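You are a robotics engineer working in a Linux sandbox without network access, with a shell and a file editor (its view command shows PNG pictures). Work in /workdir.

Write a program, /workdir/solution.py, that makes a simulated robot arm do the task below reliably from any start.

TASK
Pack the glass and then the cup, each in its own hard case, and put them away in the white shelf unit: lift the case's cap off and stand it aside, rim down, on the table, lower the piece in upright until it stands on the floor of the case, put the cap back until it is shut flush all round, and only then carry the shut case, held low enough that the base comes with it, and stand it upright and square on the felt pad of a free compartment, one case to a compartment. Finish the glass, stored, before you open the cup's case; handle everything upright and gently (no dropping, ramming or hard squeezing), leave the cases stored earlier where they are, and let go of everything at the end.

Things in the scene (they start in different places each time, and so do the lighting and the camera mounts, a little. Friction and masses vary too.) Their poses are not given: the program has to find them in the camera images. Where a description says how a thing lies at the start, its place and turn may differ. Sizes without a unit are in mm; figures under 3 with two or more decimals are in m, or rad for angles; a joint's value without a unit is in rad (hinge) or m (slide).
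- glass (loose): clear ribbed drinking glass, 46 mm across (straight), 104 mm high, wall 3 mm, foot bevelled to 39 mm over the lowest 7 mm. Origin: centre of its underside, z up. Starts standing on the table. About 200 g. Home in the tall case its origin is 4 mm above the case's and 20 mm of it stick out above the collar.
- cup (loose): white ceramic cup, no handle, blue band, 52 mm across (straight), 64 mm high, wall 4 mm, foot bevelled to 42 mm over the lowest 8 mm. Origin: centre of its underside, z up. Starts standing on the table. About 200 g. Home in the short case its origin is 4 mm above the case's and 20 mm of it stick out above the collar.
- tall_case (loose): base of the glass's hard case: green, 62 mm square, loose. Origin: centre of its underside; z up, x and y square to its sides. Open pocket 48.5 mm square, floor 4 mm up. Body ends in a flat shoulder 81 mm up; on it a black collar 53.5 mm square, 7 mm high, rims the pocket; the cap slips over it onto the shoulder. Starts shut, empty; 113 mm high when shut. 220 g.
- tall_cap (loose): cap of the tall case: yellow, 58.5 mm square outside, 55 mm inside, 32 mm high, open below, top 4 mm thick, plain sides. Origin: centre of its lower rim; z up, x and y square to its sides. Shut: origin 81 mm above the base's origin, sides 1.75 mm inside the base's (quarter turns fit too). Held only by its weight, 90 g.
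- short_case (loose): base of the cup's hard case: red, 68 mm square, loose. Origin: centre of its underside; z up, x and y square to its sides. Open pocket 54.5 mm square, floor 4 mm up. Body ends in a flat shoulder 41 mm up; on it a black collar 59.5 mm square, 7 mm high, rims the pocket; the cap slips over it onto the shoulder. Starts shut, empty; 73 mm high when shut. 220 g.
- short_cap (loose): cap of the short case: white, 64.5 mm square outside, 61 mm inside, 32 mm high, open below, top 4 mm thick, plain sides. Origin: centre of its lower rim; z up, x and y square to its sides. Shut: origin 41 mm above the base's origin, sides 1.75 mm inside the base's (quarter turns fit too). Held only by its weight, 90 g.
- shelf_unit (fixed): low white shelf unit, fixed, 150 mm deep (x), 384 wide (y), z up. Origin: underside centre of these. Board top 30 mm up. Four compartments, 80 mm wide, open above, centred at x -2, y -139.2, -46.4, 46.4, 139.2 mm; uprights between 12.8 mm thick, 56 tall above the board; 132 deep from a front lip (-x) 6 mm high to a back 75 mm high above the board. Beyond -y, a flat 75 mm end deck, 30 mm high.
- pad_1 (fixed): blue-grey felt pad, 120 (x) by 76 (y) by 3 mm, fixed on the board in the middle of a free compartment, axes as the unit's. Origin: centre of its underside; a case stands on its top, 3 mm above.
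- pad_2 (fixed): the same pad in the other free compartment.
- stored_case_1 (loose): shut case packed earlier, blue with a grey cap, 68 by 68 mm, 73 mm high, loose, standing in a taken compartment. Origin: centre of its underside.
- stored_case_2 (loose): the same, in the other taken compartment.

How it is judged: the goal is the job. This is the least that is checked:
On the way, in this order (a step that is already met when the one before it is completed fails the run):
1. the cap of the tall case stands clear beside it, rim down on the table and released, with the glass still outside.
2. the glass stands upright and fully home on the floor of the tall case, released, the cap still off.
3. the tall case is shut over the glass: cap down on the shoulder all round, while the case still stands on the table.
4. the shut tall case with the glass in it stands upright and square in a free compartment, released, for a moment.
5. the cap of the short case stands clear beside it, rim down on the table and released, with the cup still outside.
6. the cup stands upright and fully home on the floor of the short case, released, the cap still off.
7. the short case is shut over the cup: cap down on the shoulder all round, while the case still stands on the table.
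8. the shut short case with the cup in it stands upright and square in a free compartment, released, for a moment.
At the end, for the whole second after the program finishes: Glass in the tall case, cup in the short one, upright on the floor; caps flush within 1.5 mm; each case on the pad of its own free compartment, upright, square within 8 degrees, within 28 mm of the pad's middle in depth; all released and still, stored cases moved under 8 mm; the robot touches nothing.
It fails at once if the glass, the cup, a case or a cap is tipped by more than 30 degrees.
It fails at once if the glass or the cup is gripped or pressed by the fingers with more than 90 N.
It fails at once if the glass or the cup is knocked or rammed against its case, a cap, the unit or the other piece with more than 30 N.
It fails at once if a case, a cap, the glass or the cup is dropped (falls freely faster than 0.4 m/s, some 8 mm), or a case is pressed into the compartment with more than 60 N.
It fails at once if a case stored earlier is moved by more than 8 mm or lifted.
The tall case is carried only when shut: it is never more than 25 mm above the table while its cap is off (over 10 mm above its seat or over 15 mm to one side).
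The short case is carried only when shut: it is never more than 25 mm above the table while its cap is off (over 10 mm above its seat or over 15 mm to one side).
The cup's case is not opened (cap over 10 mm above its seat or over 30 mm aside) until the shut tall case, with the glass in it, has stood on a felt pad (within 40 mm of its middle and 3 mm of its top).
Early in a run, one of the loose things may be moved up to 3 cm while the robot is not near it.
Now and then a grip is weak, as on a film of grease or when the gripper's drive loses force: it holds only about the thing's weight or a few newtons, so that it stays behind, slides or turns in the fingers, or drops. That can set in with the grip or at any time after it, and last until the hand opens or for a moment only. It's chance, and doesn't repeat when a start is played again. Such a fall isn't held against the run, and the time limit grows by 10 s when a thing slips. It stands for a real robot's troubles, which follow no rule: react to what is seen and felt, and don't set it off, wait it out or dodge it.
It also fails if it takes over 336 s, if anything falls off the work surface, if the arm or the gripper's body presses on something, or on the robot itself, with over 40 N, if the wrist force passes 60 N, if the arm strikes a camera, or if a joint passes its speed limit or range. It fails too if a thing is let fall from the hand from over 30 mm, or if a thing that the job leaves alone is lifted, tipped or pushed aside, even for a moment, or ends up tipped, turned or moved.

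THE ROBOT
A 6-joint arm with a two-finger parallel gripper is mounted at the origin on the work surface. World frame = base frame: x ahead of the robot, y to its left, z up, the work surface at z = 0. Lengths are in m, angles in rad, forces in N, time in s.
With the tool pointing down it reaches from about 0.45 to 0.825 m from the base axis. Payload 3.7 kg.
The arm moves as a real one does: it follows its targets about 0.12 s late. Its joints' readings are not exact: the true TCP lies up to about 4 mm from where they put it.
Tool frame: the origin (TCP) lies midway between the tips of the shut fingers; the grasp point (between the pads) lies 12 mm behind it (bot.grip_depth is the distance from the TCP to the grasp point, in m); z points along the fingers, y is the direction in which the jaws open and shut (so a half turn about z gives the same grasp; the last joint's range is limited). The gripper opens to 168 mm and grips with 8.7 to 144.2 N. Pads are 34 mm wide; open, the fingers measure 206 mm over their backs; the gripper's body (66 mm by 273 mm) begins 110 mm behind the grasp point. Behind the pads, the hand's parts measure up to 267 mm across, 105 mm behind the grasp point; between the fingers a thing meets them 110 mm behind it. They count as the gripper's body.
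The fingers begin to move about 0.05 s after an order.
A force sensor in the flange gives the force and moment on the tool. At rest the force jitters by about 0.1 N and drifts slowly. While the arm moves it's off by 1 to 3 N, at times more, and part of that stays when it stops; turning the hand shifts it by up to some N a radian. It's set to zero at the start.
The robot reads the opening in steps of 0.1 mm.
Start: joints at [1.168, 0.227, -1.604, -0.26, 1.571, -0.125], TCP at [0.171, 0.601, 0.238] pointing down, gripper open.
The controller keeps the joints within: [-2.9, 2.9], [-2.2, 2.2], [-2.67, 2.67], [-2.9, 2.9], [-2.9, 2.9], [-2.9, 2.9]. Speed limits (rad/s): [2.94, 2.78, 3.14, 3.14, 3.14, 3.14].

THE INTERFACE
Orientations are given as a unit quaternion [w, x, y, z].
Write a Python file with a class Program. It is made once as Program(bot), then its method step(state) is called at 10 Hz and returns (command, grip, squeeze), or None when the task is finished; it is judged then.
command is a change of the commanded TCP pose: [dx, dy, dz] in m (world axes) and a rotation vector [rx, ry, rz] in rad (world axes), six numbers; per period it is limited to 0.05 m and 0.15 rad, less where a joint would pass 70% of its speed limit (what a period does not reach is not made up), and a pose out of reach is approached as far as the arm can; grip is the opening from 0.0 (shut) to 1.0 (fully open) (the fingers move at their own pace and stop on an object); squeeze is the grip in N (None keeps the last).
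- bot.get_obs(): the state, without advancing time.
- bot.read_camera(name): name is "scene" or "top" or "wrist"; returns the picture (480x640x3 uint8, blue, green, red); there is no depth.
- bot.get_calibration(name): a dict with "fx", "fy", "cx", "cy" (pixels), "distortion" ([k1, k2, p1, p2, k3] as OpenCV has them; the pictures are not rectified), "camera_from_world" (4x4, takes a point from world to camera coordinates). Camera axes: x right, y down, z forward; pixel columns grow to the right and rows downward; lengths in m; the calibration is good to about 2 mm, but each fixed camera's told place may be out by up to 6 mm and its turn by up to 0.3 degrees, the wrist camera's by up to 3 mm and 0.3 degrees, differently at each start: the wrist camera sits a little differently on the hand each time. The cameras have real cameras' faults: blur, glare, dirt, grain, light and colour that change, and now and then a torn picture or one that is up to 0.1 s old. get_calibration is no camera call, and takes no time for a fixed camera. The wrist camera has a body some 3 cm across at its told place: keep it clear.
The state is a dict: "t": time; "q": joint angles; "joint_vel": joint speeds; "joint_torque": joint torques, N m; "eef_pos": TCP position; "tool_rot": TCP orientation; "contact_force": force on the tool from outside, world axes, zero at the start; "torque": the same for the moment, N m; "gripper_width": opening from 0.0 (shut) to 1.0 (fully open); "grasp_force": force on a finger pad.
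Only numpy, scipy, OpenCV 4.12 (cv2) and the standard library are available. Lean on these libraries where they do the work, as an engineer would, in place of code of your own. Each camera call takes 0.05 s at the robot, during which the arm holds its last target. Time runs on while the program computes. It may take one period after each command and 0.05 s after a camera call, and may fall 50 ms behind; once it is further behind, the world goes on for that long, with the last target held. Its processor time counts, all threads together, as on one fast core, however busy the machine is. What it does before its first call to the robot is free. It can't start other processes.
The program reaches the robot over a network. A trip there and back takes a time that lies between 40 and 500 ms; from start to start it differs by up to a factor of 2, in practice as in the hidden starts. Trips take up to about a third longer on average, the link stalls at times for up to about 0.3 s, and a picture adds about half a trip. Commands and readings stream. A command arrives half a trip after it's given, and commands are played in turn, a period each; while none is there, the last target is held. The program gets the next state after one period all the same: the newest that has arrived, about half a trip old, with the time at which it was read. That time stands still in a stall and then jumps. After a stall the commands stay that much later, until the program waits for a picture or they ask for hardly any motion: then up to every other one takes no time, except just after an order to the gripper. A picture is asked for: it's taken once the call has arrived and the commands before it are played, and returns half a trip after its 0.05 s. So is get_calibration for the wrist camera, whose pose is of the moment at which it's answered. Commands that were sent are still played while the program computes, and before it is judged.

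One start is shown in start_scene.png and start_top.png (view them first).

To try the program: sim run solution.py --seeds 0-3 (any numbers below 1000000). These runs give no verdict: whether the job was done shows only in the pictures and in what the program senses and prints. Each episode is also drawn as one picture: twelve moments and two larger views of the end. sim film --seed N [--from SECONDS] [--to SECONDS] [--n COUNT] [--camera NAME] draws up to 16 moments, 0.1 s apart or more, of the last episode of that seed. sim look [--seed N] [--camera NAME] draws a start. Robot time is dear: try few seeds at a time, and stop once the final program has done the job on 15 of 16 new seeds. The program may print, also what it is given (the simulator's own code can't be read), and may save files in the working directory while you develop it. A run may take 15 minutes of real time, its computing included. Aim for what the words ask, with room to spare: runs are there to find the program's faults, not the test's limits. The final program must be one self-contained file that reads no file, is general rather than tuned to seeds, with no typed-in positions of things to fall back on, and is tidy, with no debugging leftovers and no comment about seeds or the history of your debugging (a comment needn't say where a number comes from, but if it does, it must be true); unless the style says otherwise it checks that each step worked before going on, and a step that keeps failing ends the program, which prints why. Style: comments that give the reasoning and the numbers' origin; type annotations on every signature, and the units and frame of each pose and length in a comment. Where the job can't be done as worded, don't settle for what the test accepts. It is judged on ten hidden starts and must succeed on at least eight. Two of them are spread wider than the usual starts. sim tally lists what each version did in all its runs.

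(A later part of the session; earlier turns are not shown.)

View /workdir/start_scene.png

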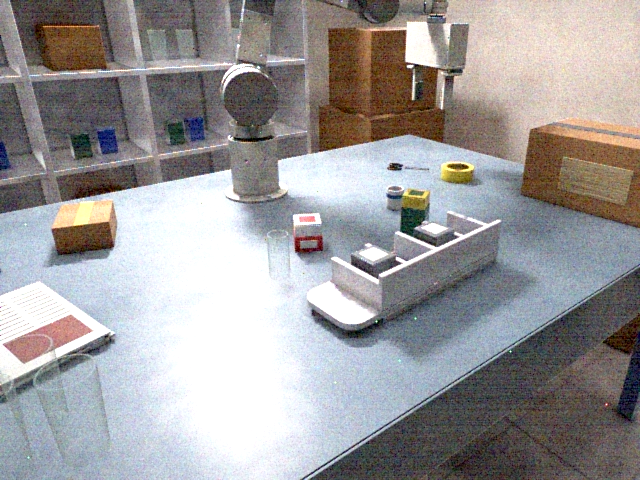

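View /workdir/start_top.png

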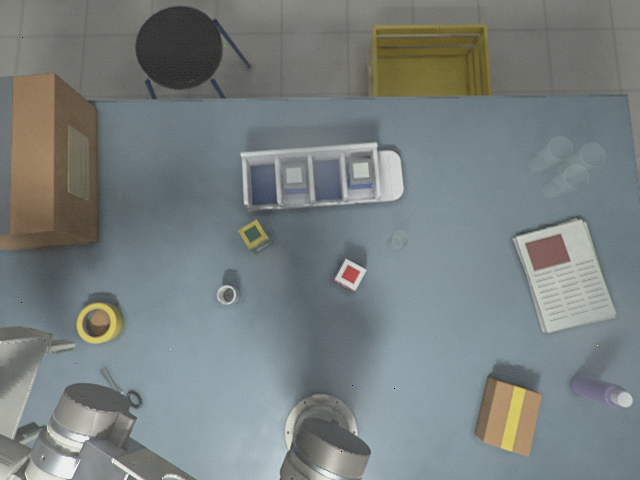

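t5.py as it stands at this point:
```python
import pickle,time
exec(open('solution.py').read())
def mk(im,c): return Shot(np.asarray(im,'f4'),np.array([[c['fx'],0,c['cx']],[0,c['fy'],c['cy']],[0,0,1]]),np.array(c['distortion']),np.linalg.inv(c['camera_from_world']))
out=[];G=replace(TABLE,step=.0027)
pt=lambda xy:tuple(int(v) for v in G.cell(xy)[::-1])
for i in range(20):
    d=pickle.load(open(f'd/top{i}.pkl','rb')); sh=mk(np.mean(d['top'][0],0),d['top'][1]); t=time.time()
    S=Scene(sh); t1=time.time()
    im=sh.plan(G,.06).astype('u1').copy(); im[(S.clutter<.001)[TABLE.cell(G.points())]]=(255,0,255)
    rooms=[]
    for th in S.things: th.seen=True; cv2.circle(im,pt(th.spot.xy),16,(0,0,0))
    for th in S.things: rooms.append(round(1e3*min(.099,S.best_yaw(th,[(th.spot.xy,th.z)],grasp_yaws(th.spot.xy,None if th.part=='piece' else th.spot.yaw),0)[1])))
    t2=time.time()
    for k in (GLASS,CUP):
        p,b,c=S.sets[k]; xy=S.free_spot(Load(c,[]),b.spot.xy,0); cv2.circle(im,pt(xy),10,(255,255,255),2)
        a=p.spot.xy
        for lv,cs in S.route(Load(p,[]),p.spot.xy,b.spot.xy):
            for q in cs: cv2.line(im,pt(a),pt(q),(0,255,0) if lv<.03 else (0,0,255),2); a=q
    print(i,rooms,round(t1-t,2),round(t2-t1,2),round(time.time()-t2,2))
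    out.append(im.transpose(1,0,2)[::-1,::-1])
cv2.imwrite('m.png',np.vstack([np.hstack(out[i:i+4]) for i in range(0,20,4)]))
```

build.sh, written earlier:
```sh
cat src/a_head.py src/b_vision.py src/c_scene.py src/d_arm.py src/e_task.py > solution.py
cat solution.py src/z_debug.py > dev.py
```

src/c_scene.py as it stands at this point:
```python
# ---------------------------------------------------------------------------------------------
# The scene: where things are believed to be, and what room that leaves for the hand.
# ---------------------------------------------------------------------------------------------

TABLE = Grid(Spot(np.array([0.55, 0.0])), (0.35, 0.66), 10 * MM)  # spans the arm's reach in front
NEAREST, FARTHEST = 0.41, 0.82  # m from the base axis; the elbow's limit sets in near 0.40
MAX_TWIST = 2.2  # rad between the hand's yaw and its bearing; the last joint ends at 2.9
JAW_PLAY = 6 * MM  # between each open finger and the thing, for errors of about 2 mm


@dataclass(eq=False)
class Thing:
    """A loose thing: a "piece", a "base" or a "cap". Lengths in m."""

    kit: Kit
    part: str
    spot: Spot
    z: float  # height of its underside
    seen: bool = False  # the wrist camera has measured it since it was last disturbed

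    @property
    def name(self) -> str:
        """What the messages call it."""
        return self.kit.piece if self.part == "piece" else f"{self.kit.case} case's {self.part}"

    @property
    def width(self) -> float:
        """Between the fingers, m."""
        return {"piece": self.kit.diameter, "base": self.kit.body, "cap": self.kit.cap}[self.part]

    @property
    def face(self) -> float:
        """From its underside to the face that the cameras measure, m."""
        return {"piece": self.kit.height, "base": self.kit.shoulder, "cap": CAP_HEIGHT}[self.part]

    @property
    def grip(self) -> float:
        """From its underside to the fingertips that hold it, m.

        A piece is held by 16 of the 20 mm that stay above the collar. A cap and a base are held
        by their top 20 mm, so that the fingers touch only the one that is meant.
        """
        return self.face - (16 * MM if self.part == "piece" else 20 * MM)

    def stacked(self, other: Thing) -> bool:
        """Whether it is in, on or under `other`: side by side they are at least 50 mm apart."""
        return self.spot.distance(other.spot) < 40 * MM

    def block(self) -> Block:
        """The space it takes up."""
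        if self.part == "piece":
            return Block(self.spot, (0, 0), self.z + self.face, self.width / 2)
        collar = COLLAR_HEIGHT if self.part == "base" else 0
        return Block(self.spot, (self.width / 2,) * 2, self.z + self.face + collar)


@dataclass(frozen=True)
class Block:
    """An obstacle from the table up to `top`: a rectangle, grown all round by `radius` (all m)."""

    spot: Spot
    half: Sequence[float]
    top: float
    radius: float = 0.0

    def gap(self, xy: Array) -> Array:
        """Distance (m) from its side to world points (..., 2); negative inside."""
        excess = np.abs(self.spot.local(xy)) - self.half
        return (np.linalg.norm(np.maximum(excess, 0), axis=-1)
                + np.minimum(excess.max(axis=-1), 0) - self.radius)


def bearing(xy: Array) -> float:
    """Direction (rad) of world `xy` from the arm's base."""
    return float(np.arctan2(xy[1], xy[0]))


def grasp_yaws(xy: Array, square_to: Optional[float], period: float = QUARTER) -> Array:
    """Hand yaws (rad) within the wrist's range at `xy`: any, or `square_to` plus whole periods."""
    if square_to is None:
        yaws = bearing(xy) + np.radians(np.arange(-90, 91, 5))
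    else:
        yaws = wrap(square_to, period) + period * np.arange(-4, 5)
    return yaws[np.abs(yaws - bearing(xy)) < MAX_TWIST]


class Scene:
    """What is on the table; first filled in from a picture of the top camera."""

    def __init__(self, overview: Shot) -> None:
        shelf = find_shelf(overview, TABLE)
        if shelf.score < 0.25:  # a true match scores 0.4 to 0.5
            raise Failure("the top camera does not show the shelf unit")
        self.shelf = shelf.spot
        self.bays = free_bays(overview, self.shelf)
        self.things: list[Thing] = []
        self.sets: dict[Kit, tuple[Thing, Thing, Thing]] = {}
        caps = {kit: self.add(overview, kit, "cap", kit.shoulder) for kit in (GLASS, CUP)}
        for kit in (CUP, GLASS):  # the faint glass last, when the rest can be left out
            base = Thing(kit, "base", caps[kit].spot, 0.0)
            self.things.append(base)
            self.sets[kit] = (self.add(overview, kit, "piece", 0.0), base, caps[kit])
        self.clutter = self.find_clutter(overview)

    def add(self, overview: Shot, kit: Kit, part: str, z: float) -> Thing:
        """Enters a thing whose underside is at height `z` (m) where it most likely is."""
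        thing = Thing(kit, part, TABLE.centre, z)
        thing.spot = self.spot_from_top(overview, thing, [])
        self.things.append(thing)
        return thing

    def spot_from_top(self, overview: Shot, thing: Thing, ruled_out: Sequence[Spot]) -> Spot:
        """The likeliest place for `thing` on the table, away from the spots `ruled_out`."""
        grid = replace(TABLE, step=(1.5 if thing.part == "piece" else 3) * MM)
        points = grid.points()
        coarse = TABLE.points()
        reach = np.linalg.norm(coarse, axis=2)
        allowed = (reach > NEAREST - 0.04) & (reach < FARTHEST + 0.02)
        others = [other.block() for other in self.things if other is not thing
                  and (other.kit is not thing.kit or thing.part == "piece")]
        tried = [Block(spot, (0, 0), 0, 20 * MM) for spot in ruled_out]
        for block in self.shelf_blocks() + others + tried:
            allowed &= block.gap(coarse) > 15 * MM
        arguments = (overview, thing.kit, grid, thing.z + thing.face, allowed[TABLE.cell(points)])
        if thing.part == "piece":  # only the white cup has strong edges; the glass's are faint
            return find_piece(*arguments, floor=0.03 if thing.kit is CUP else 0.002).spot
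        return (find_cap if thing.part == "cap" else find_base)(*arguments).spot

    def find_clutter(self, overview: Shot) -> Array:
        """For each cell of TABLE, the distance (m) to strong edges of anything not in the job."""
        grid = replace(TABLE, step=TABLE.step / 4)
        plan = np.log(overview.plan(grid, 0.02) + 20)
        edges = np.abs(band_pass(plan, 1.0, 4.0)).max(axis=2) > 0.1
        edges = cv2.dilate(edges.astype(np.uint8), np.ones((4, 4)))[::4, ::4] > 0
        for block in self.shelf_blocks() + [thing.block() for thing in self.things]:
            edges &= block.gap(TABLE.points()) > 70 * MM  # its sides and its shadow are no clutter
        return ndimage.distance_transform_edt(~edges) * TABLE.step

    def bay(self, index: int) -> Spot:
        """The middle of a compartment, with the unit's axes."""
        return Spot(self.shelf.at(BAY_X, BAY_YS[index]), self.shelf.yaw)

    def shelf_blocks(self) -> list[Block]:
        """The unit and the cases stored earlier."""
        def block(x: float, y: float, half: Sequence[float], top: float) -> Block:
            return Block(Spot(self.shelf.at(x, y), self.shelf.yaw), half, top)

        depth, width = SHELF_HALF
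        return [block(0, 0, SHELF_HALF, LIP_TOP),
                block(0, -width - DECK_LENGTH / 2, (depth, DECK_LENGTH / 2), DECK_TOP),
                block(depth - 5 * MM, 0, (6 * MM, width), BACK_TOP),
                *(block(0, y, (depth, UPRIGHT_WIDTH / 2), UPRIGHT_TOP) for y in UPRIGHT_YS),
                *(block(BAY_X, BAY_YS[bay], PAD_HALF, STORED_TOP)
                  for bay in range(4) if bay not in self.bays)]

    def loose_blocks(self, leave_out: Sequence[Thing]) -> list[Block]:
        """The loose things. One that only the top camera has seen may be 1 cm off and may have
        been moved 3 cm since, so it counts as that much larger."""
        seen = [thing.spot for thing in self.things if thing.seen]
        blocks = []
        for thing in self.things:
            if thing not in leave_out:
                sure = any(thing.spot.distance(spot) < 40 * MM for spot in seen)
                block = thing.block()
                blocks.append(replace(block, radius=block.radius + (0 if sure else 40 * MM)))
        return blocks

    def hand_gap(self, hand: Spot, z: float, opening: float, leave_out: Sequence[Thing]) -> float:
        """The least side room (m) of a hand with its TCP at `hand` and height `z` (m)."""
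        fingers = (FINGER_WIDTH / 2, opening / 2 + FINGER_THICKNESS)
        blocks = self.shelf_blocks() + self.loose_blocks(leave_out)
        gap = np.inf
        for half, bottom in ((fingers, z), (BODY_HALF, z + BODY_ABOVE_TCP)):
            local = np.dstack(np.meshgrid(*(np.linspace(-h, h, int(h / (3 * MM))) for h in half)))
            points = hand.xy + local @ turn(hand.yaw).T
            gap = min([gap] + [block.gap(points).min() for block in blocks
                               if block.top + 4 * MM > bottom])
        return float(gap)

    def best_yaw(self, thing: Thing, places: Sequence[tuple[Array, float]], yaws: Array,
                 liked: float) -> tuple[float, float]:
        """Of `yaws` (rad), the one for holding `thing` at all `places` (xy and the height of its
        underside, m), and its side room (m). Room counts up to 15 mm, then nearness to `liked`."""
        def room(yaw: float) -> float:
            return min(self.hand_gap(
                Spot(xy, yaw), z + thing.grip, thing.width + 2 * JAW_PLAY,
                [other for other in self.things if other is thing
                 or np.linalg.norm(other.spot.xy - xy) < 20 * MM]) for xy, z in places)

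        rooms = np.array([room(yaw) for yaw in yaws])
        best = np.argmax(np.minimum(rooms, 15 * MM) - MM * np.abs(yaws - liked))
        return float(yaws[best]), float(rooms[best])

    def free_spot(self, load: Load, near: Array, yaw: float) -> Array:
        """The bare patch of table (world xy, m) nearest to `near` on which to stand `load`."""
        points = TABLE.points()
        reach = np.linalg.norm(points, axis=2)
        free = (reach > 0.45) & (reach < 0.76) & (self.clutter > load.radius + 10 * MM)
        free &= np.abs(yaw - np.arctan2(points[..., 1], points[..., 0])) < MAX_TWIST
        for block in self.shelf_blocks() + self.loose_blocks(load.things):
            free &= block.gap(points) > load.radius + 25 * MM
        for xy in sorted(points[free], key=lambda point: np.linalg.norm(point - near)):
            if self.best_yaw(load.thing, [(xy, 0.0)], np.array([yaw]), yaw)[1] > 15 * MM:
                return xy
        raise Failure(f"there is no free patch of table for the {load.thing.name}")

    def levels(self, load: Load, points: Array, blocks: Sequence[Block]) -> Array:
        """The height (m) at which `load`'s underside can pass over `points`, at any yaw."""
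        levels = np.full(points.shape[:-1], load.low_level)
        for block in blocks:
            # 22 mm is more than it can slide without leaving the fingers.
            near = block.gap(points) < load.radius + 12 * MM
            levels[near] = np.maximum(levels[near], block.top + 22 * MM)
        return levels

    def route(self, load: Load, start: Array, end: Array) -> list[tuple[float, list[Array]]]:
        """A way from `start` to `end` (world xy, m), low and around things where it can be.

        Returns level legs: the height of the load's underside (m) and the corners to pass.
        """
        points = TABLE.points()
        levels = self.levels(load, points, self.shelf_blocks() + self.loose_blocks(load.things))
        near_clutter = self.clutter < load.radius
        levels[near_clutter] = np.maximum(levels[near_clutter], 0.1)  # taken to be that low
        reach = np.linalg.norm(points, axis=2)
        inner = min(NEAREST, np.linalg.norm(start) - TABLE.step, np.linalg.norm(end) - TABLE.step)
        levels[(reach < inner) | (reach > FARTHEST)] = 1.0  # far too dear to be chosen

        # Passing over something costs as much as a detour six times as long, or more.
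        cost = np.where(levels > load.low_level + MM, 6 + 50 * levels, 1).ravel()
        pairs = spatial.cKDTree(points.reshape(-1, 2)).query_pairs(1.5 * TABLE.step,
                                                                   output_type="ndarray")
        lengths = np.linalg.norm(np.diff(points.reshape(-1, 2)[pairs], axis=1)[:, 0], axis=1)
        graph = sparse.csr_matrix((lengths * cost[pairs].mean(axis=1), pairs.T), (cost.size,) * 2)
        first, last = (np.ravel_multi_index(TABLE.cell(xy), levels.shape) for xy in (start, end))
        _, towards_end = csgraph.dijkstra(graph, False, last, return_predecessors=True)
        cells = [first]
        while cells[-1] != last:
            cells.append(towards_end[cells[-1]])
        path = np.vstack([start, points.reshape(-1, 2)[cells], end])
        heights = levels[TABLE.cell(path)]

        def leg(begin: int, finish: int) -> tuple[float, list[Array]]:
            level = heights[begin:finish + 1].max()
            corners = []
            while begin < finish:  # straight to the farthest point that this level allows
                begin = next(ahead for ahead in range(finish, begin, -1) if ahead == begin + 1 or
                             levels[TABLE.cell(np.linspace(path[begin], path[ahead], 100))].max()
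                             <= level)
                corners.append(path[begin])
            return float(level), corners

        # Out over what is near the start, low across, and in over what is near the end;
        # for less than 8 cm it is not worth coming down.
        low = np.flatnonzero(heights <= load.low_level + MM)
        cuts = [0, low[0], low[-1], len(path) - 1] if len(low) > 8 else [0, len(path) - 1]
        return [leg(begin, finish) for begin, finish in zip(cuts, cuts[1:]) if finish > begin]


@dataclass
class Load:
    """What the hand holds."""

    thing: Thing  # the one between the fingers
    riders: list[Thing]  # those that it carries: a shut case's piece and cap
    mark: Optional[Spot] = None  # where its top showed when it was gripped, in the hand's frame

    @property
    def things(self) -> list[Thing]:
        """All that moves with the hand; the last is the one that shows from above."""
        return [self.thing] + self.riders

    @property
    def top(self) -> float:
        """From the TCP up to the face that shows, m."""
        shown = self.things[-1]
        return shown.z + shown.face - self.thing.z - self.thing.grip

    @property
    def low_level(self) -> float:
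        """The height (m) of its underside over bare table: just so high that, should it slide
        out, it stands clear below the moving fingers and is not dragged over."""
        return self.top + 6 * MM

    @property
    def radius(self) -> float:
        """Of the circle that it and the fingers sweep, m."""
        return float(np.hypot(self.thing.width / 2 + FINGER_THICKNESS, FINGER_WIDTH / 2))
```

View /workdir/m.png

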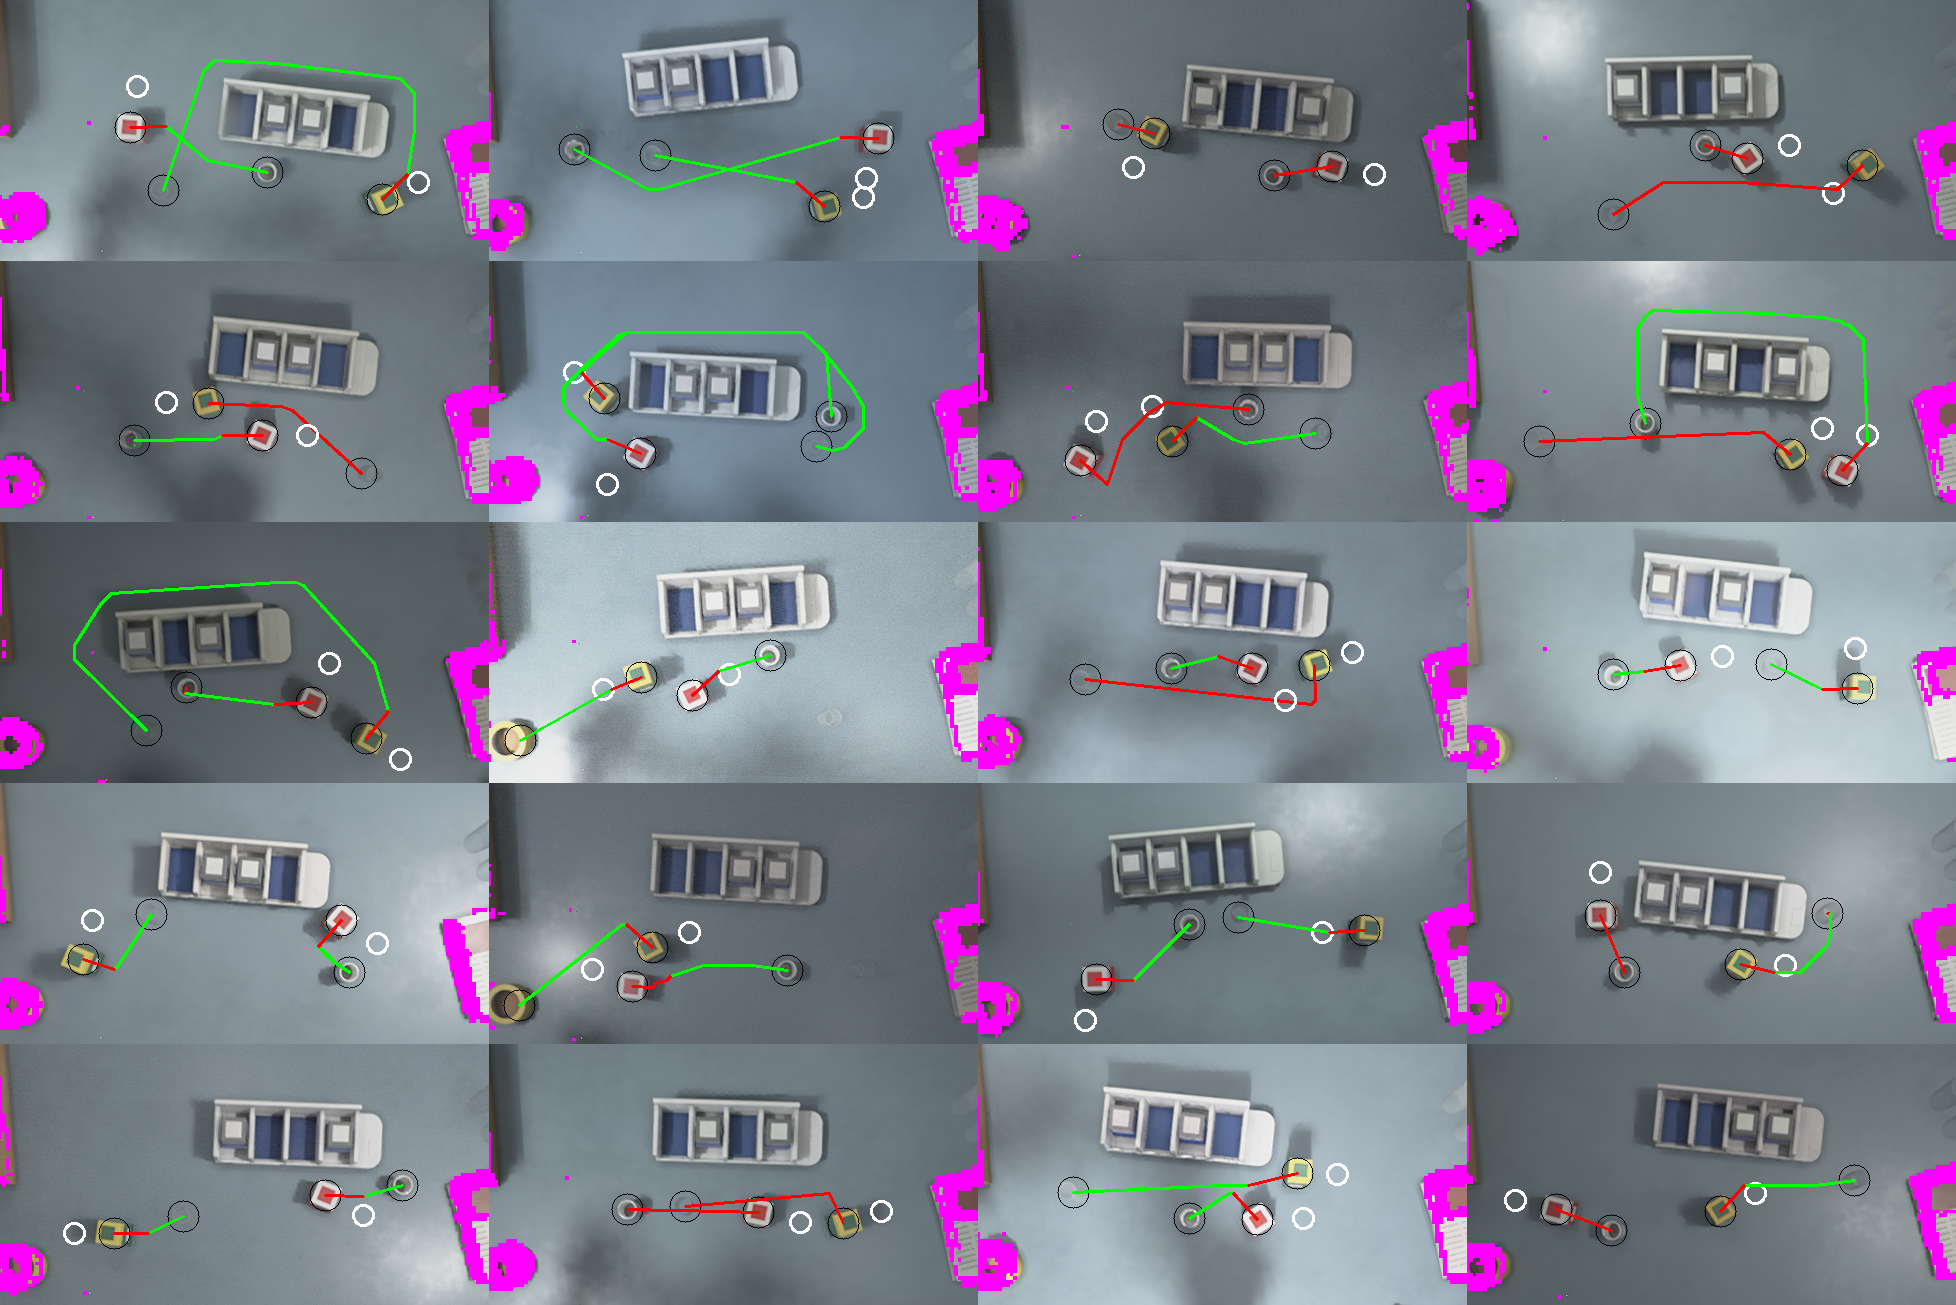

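```bash
cd /workdir; python3 - <<'E'
s=open('src/c_scene.py').read()
def rep(a,b):
    global s
    assert a in s,a
    s=s.replace(a,b)
rep('''        caps = {kit: self.add(overview, kit, "cap", kit.shoulder) for kit in (GLASS, CUP)}
        for kit in (CUP, GLASS):  # the faint glass last, when the rest can be left out
            base = Thing(kit, "base", caps[kit].spot, 0.0)
            self.things.append(base)
            self.sets[kit] = (self.add(overview, kit, "piece", 0.0), base, caps[kit])
        self.clutter = self.find_clutter(overview)
''','''        caps = {kit: self.add(overview, kit, "cap", kit.shoulder) for kit in (GLASS, CUP)}
        bases = {kit: Thing(kit, "base", cap.spot, 0.0) for kit, cap in caps.items()}
        self.things += bases.values()
        cup = self.add(overview, CUP, "piece", 0.0)
        self.clutter = self.find_clutter(overview)
        glass = self.add(overview, GLASS, "piece", 0.0)  # faint: last, when the rest is known
        self.sets = {piece.kit: (piece, bases[piece.kit], caps[piece.kit]) for piece in (glass, cup)}
''')
rep("        self.sets: dict[Kit, tuple[Thing, Thing, Thing]] = {}\n","")
rep('''        arguments = (''','''        if thing.name == "glass" and len(ruled_out) < 3:  # round clutter is the less likely
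            allowed &= self.clutter > 30 * MM
        arguments = (''')
rep('''        edges = cv2.dilate(edges.astype(np.uint8), np.ones((4, 4)))[::4, ::4] > 0
''','''        patches, _ = ndimage.label(ndimage.binary_dilation(edges, np.ones((4, 4))))
        large = np.bincount(patches.ravel()) > 150  # about (3 cm)^2; less is dirt on the lens
        edges = ((patches > 0) & large[patches])[::4, ::4]
''')
rep('''a detour six times as long, or more.
        cost = np.where(levels > load.low_level + MM, 6 + 50 * levels, 1).ravel()''','''a detour some three times as long.
        cost = np.where(levels > load.low_level + MM, 2 + 10 * levels, 1).ravel()''')
rep("levels[(reach < inner) | (reach > FARTHEST)] = 1.0  # far too dear to be chosen","levels[(reach < inner) | (reach > FARTHEST)] = 100.0  # out of reach: too dear to be chosen")
rep('''        # Out over what is near the start, low across, and in over what is near the end;
        # for less than 8 cm it is not worth coming down.
        low = np.flatnonzero(heights <= load.low_level + MM)
        cuts = [0, low[0], low[-1], len(path) - 1] if len(low) > 8 else [0, len(path) - 1]
''','''        # For less than about 10 cm it is not worth coming down.
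        low = ndimage.binary_opening(heights <= load.low_level + MM, np.ones(10))
        ends = np.flatnonzero(low & ~ndimage.binary_erosion(low))
        cuts = [0, *ends, len(path) - 1]
''')
rep("low = ndimage.binary_opening(heights <= load.low_level + MM, np.ones(10))","low = ndimage.binary_opening(heights <= load.low_level + MM, np.ones(9))")
open('src/c_scene.py','w').write(s)
E
sh build.sh; python3 t5.py >/dev/null; time sim run dev.py --seeds 0; cat d/r0/log.txt
```

View /workdir/m.png

```text
seed 0: ran (125.95 s, 2.86 s of it while the program computed)
  peaks (forces smoothed over 0.04 s; joint_speed as a share of its limit): {'wrist_N': 7.52, 'joint_speed': 0.36}
  printed:
    dir d/r0
      78.9 s  setback in 'put the glass in': the glass is not properly between the fingers (44.8 mm apart)
      87.4 s  setback in 'put the glass in': the glass is not properly between the fingers (44.8 mm apart)
      96.2 s  setback in 'put the glass in': the glass is not properly between the fingers (44.8 mm apart)
     105.3 s  setback in 'put the glass in': the glass is not properly between the fingers (44.8 mm apart)
     116.4 s  setback in 'put the glass in': the glass is not properly between the fingers (44.8 mm apart)
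     124.6 s  setback in 'put the glass in': the glass is not properly between the fingers (44.8 mm apart)
     124.6 s  stopping: could not put the glass in: the glass is not properly between the fingers (44.8 mm apart)
seed 0 drawn, picture: /workdir/pics/film_26_0.png
1 run
   0.0 find_shelf #1  (582.46,-128.22,-7.00) 0.44
   0.0 find_cap #1 glass (363.80,-372.76,30.00) 0.94
   0.0 find_cap #1 cup (556.77,307.32,-10.00) 0.92
   0.0 find_piece #1 cup (437.17,-62.01,0.00) 0.91
   0.0 find_piece #1 glass (387.99,219.04,0.00) 1.16
   8.9 find_cap #2 glass (358.85,-375.46,30.00) 0.94
   8.9 fit_label #2 glass (358.93,-375.65,25.40) 1.00
  18.4 feel_down 3.92 above lowest
  21.4 find_cap #3 glass (358.57,-374.88,25.40) 0.97
  21.4 fit_label #3 glass (358.64,-375.23,25.51) 1.00
  23.4 find_cap #4 glass (358.65,-375.06,25.40) 0.98
  23.4 fit_label #4 glass (358.74,-375.29,25.47) 1.00
  25.1 find_cap #5 glass (358.02,-375.62,25.40) 0.96
  25.1 fit_label #5 glass (358.10,-375.74,25.56) 1.00
  27.9 find_cap #6 glass (357.15,-373.10,25.40) 0.97
  27.9 fit_label #6 glass (357.13,-373.26,25.55) 1.00
  30.9 find_cap #7 glass (359.58,-372.02,25.40) 0.94
  30.9 fit_label #7 glass (359.63,-372.42,25.54) 1.00
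  32.8 find_cap #8 glass (358.88,-372.87,25.40) 0.97
  32.8 fit_label #8 glass (358.97,-372.94,25.46) 1.00
  34.8 find_cap #9 glass (359.25,-372.57,25.40) 0.96
  34.8 fit_label #9 glass (359.35,-372.82,25.43) 1.00
  34.8 calibrate 0.12 zerr -2.08 [  92.94    0.8  -218.1 ]
  34.8 ## done: calibrate the hand
  37.5 fit_pad #10  (558.82,-268.61,-6.68) 0.88
  37.5 ## done: measure the shelf unit
  41.0 find_piece #11 glass (391.63,229.91,0.00) 1.10
  41.0 ## done: find the glass
  41.0 best_yaw tall case's cap -65 room 167
  44.7 find_cap #12 glass (358.91,-373.66,25.40) 0.96
  44.7 fit_label #12 glass (358.88,-373.89,25.55) 1.00
  47.1 find_cap #13 glass (358.95,-373.85,25.55) 0.96
  47.1 fit_label #13 glass (358.89,-374.08,25.38) 1.00
  47.1 measure tall case's cap (358.88,-373.89,25.55) z 81.0
  47.1 best_yaw tall case's cap -64 room 166
  51.4 fit_label #14 glass (358.89,-373.99,-64.46) 1.00
  51.4 sight_load tall case's cap (0.09,-0.08,-0.01) w 58.4 f 9.0
  51.4 best_yaw tall case's cap -64 room 48
  51.4 route [ 358.88 -373.89] [(110, [[410, -470]])]
  52.8 fit_label #15 glass (358.87,-373.96,-64.45) 1.00
  52.8 sight_load tall case's cap (0.09,-0.08,0.00) w 58.4 f 9.0
  52.8 slide 0.01
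  58.6 feel_down 2.74 above lowest
  58.6 lower -0.26
  60.6 best_yaw tall case's cap -64 room 21
  62.5 find_cap #16 glass (410.46,-469.65,-64.45) 0.92
  62.5 fit_label #16 glass (410.26,-469.83,-64.64) 0.97
  64.9 find_cap #17 glass (410.50,-470.11,-64.64) 0.90
  64.9 fit_label #17 glass (410.33,-470.09,-64.58) 1.00
  64.9 measure tall case's cap (410.26,-469.83,-64.64) z 0.0
  67.6 find_base #18 glass (358.39,-373.03,25.55) 0.86
  67.6 fit_shoulder #18 glass (358.29,-372.79,25.62) 1.00
  67.6 ## done: open the tall case
  67.6 best_yaw glass -60 room 189
  71.6 find_piece #19 glass (391.64,229.87,0.00) 1.18
  73.2 find_piece #20 glass (391.70,229.77,0.00) 1.18
  73.2 measure glass (391.64,229.87,0.00) z 0.0
  73.2 best_yaw glass -60 room 189
  73.2 best_yaw glass -60 room 171
  77.0 find_piece #21 glass (393.57,226.61,-59.58) 0.51
  77.0 sight_load glass None w 44.8 f 7.3
  78.9 ## setback in 'put the glass in': the glass is not properly between the fingers (44.8 mm apart)
  78.9 best_yaw glass -60 room 189
  80.4 find_piece #22 glass (391.69,230.03,-59.58) 1.15
  82.0 find_piece #23 glass (391.82,229.84,-59.58) 1.10
  82.0 measure glass (391.69,230.03,-59.58) z 0.0
  82.0 best_yaw glass -60 room 189
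  82.0 best_yaw glass -60 room 171
  85.4 find_piece #24 glass (393.75,226.63,-59.60) 0.52
  85.4 sight_load glass None w 44.8 f 9.0
  87.4 ## setback in 'put the glass in': the glass is not properly between the fingers (44.8 mm apart)
  87.4 best_yaw glass -60 room 189
  88.9 find_piece #25 glass (391.72,230.07,-59.59) 1.17
  90.5 find_piece #26 glass (391.88,229.90,-59.59) 1.10
  90.5 measure glass (391.72,230.07,-59.59) z 0.0
  90.5 best_yaw glass -60 room 189
  90.5 best_yaw glass -60 room 171
  94.2 find_piece #27 glass (393.83,226.69,-59.58) 0.51
  94.2 sight_load glass None w 44.8 f 9.0
  96.2 ## setback in 'put the glass in': the glass is not properly between the fingers (44.8 mm apart)
  96.2 best_yaw glass -60 room 189
  97.7 find_piece #28 glass (391.82,230.11,-59.58) 1.15
  99.3 find_piece #29 glass (391.92,229.94,-59.58) 1.12
  99.3 measure glass (391.82,230.11,-59.58) z 0.0
  99.3 best_yaw glass -60 room 189
  99.3 best_yaw glass -60 room 171
 103.3 find_piece #30 glass (393.68,226.74,-59.57) 0.51
 103.3 sight_load glass None w 44.8 f 9.0
 105.3 ## setback in 'put the glass in': the glass is not properly between the fingers (44.8 mm apart)
 105.3 best_yaw glass -60 room 189
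 107.4 find_piece #31 glass (391.81,230.13,-59.57) 1.18
 110.0 find_piece #32 glass (392.01,229.89,-59.57) 1.10
 110.0 measure glass (391.81,230.13,-59.57) z 0.0
 110.0 best_yaw glass -60 room 189
 110.0 best_yaw glass -60 room 171
 114.4 find_piece #33 glass (393.64,226.71,-59.57) 0.51
 114.4 sight_load glass None w 44.8 f 9.0
 116.4 ## setback in 'put the glass in': the glass is not properly between the fingers (44.8 mm apart)
 116.4 best_yaw glass -60 room 189
 117.8 find_piece #34 glass (391.84,230.10,-59.58) 1.17
 119.5 find_piece #35 glass (391.96,229.97,-59.58) 1.13
 119.5 measure glass (391.84,230.10,-59.58) z 0.0
 119.5 best_yaw glass -60 room 189
 119.5 best_yaw glass -60 room 171
 122.6 find_piece #36 glass (393.80,226.72,-59.58) 0.51
 122.6 sight_load glass None w 44.8 f 9.0
 124.6 ## setback in 'put the glass in': the glass is not properly between the fingers (44.8 mm apart)
 124.6 ## stopping: could not put the glass in: the glass is not properly between the fingers (44.8 mm apart)

real	2m17.924s
user	0m0.039s
sys	0m0.004s
```

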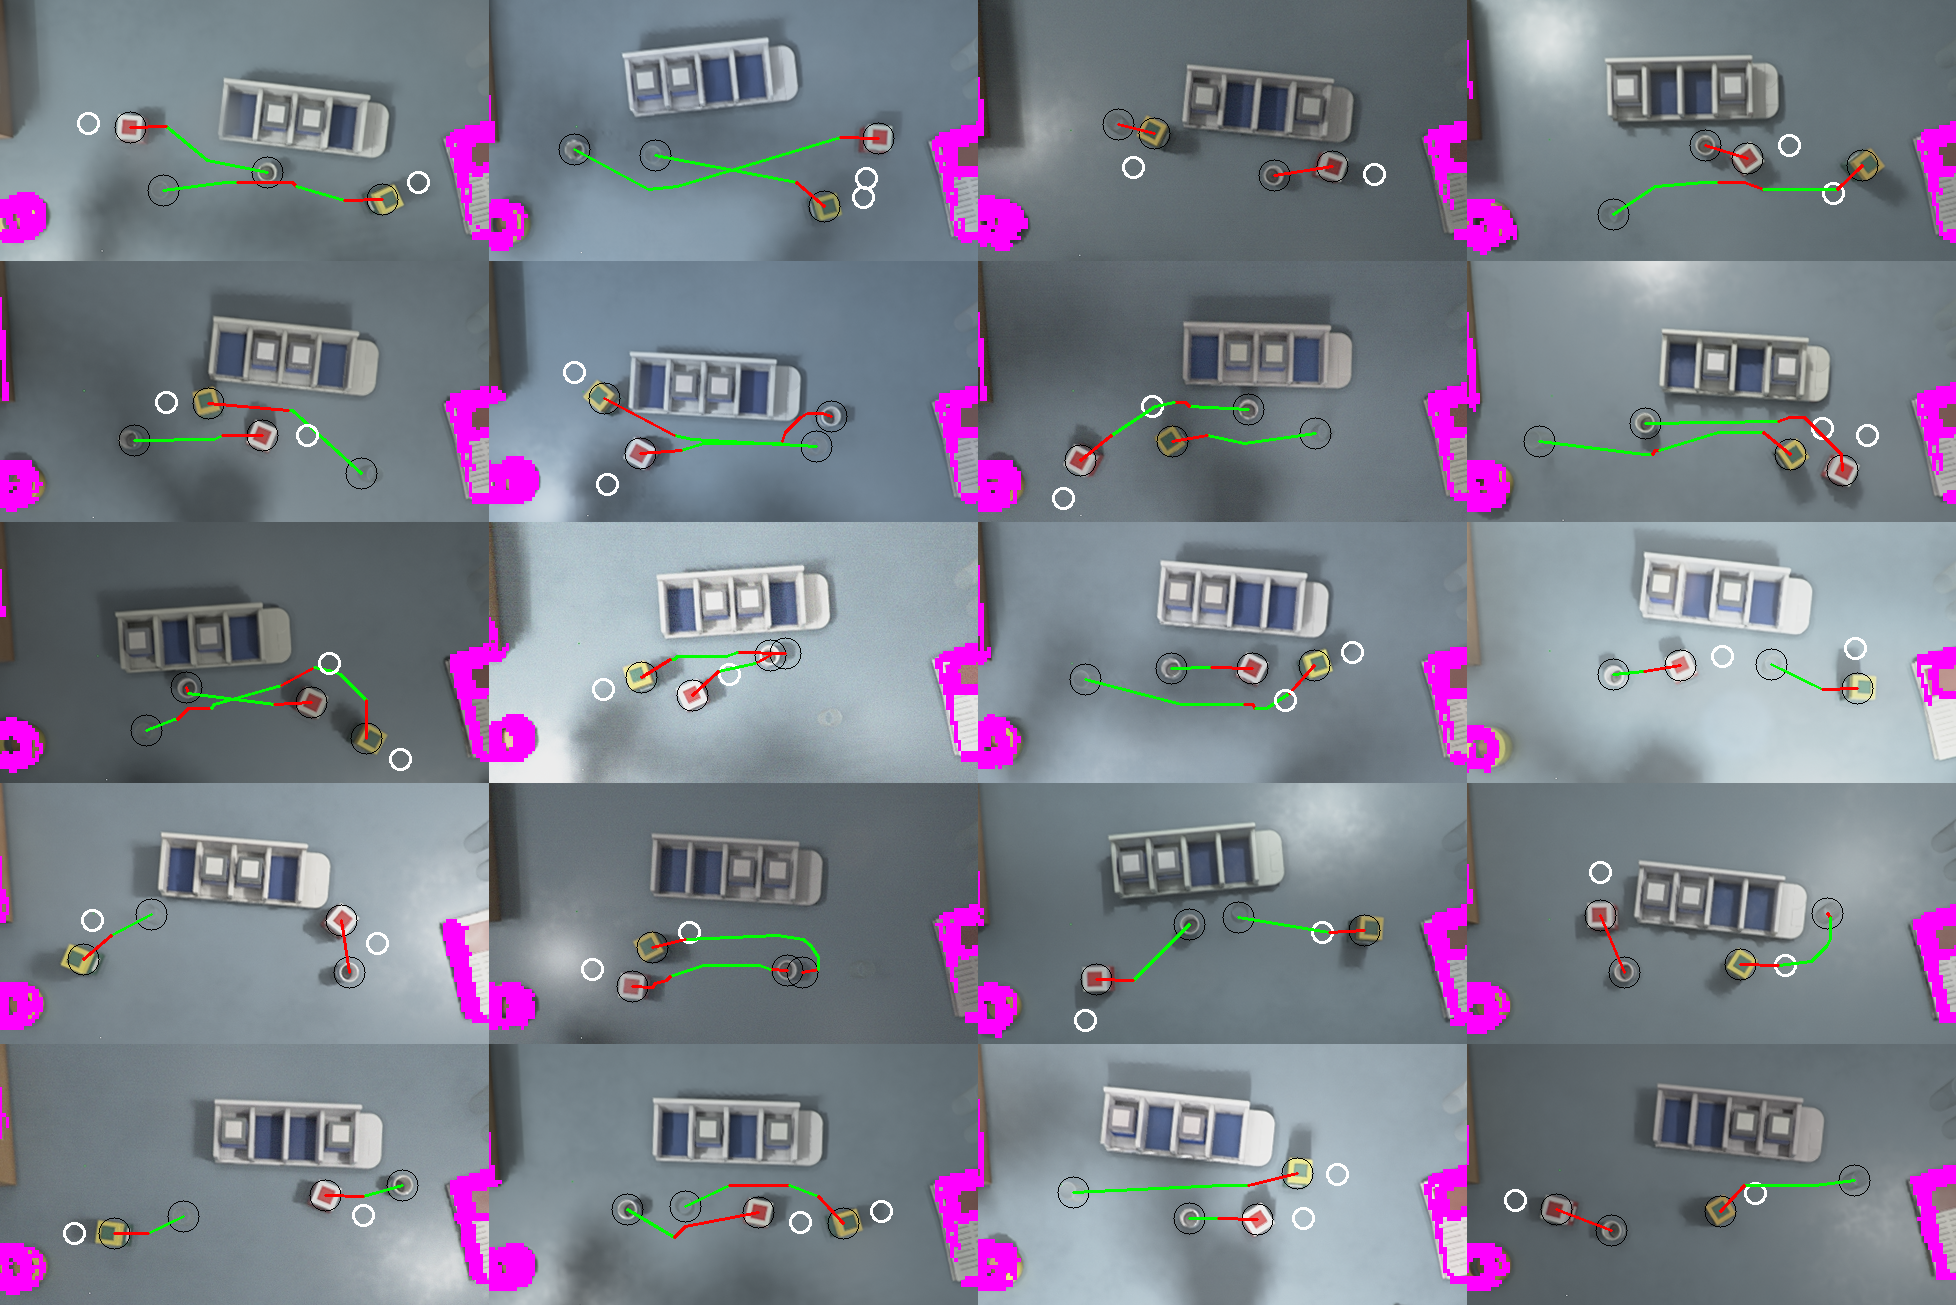

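```bash
cd /workdir; cat > v.py <<'E'
import sys,pickle,cv2,numpy as np
d=sys.argv[1]; im=[]
for n in sys.argv[2:]:
    a=pickle.load(open(f'd/{d}/{n}.pkl','rb'))[0].copy(); cv2.putText(a,n,(5,25),0,.8,(0,0,255),2); im.append(a)
w=min(3,len(im))
while len(im)%w: im.append(im[0]*0)
cv2.imwrite('m.png',np.vstack([np.hstack(im[i:i+w]) for i in range(0,len(im),w)]))
E
python3 v.py r0 19 20 21 14 15 18; awk '$1>73 && $1<79' d/r0/state.txt | cut -d' ' -f1-14 | tail -32
```

View /workdir/m.png

```text
75.5833 391.64 229.87 88.0 -1039.95 390.9 229.63 87.23 3.66 -16.4 -0.22 0.0 58.03
75.6833 391.64 229.87 88.0 -1039.95 391.2 229.74 85.89 3.72 -16.82 0.28 0.0 58.03
75.7833 391.64 229.87 88.0 -1039.95 391.65 229.92 86.01 3.68 -16.34 0.87 0.0 58.03
75.8833 391.64 229.87 88.0 -1039.95 391.8 229.98 86.14 3.74 -16.54 0.55 0.0 58.03
75.9833 391.64 229.87 88.0 -1039.95 391.78 229.97 86.11 3.62 -16.34 0.5 0.0 58.03
76.0833 391.64 229.87 88.0 -1039.95 391.76 229.96 86.09 3.63 -16.45 0.43 0.0 58.03
76.1833 391.64 229.87 88.0 -1039.95 391.75 229.93 86.07 3.56 -16.47 0.32 0.0 58.03
76.2833 391.64 229.87 88.0 -1039.95 391.73 229.94 86.05 3.43 -16.36 0.33 0.0 58.03
76.3833 391.64 229.87 88.0 -1039.95 391.73 229.94 86.06 3.48 -16.42 0.59 0.0 58.03
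76.4833 391.64 229.87 88.0 -1039.95 391.7 229.95 86.04 3.82 -16.18 0.39 0.0 54.62
76.5833 391.64 229.87 88.0 -1039.95 391.72 229.94 86.04 3.58 -16.54 0.43 9.0 45.98
76.6833 391.64 229.87 88.0 -1039.95 391.7 229.94 86.02 3.29 -16.55 1.65 9.0 45.98
76.7833 391.64 229.87 88.0 -1039.95 391.72 229.94 85.99 3.34 -16.49 0.88 7.56 44.8
76.8833 391.64 229.87 88.0 -1039.95 391.68 229.93 85.92 3.24 -16.28 0.98 7.27 44.8
76.9833 391.64 229.87 88.0 -1039.95 391.7 229.92 85.93 3.47 -16.36 1.2 7.27 44.8
77.5167 391.64 229.87 88.0 -1039.95 391.67 229.92 85.92 3.35 -16.24 1.16 7.27 44.8
77.6167 391.64 229.87 88.0 -1039.95 391.65 229.91 85.88 3.31 -16.43 0.37 0.0 52.52
77.7167 391.64 229.87 88.0 -1039.95 391.66 229.92 85.87 3.4 -16.2 0.06 0.0 54.75
77.8167 391.64 229.87 88.92 -1039.95 391.65 229.91 85.86 3.47 -16.47 0.35 0.0 55.01
77.9167 391.64 229.87 92.25 -1039.95 391.39 229.81 85.72 3.8 -16.33 -0.03 0.0 55.01
78.0167 391.64 229.87 98.0 -1039.95 390.04 229.25 86.06 3.11 -16.84 -0.8 0.0 55.01
78.1167 391.64 229.87 103.75 -1039.95 390.3 229.34 90.52 2.95 -16.11 -0.49 0.0 55.01
78.2167 391.64 229.87 107.08 -1039.95 391.45 229.78 97.67 3.75 -16.1 0.19 0.0 55.01
78.3167 391.64 229.87 108.0 -1039.95 392.43 230.15 103.9 3.59 -16.72 -0.16 0.0 55.01
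78.4167 391.64 229.87 109.72 -1039.95 392.54 230.19 106.57 3.72 -15.82 0.35 0.0 55.01
78.5167 391.64 229.87 116.61 -1039.95 391.59 229.82 106.53 3.06 -16.28 -0.5 0.0 55.01
78.6167 391.64 229.87 130.39 -1039.95 390.31 229.34 108.38 3.27 -16.82 -1.75 0.0 55.01
78.7167 391.64 229.87 147.61 -1039.95 389.93 229.2 116.9 3.51 -16.06 -1.92 0.0 55.01
78.8167 391.64 229.87 161.39 -1039.95 390.62 229.46 132.3 3.62 -16.48 -0.5 0.0 55.01
78.875 391.64 229.87 168.28 -1039.95 391.48 229.8 142.9 3.75 -15.89 0.56 0.0 55.01
78.875 391.64 229.87 170.0 -1039.95 391.48 229.8 142.9 3.75 -15.89 0.56 0.0 55.01
78.875 391.14 231.0 170.0 -1039.96 391.48 229.8 142.9 3.75 -15.89 0.56 0.0 55.01
```

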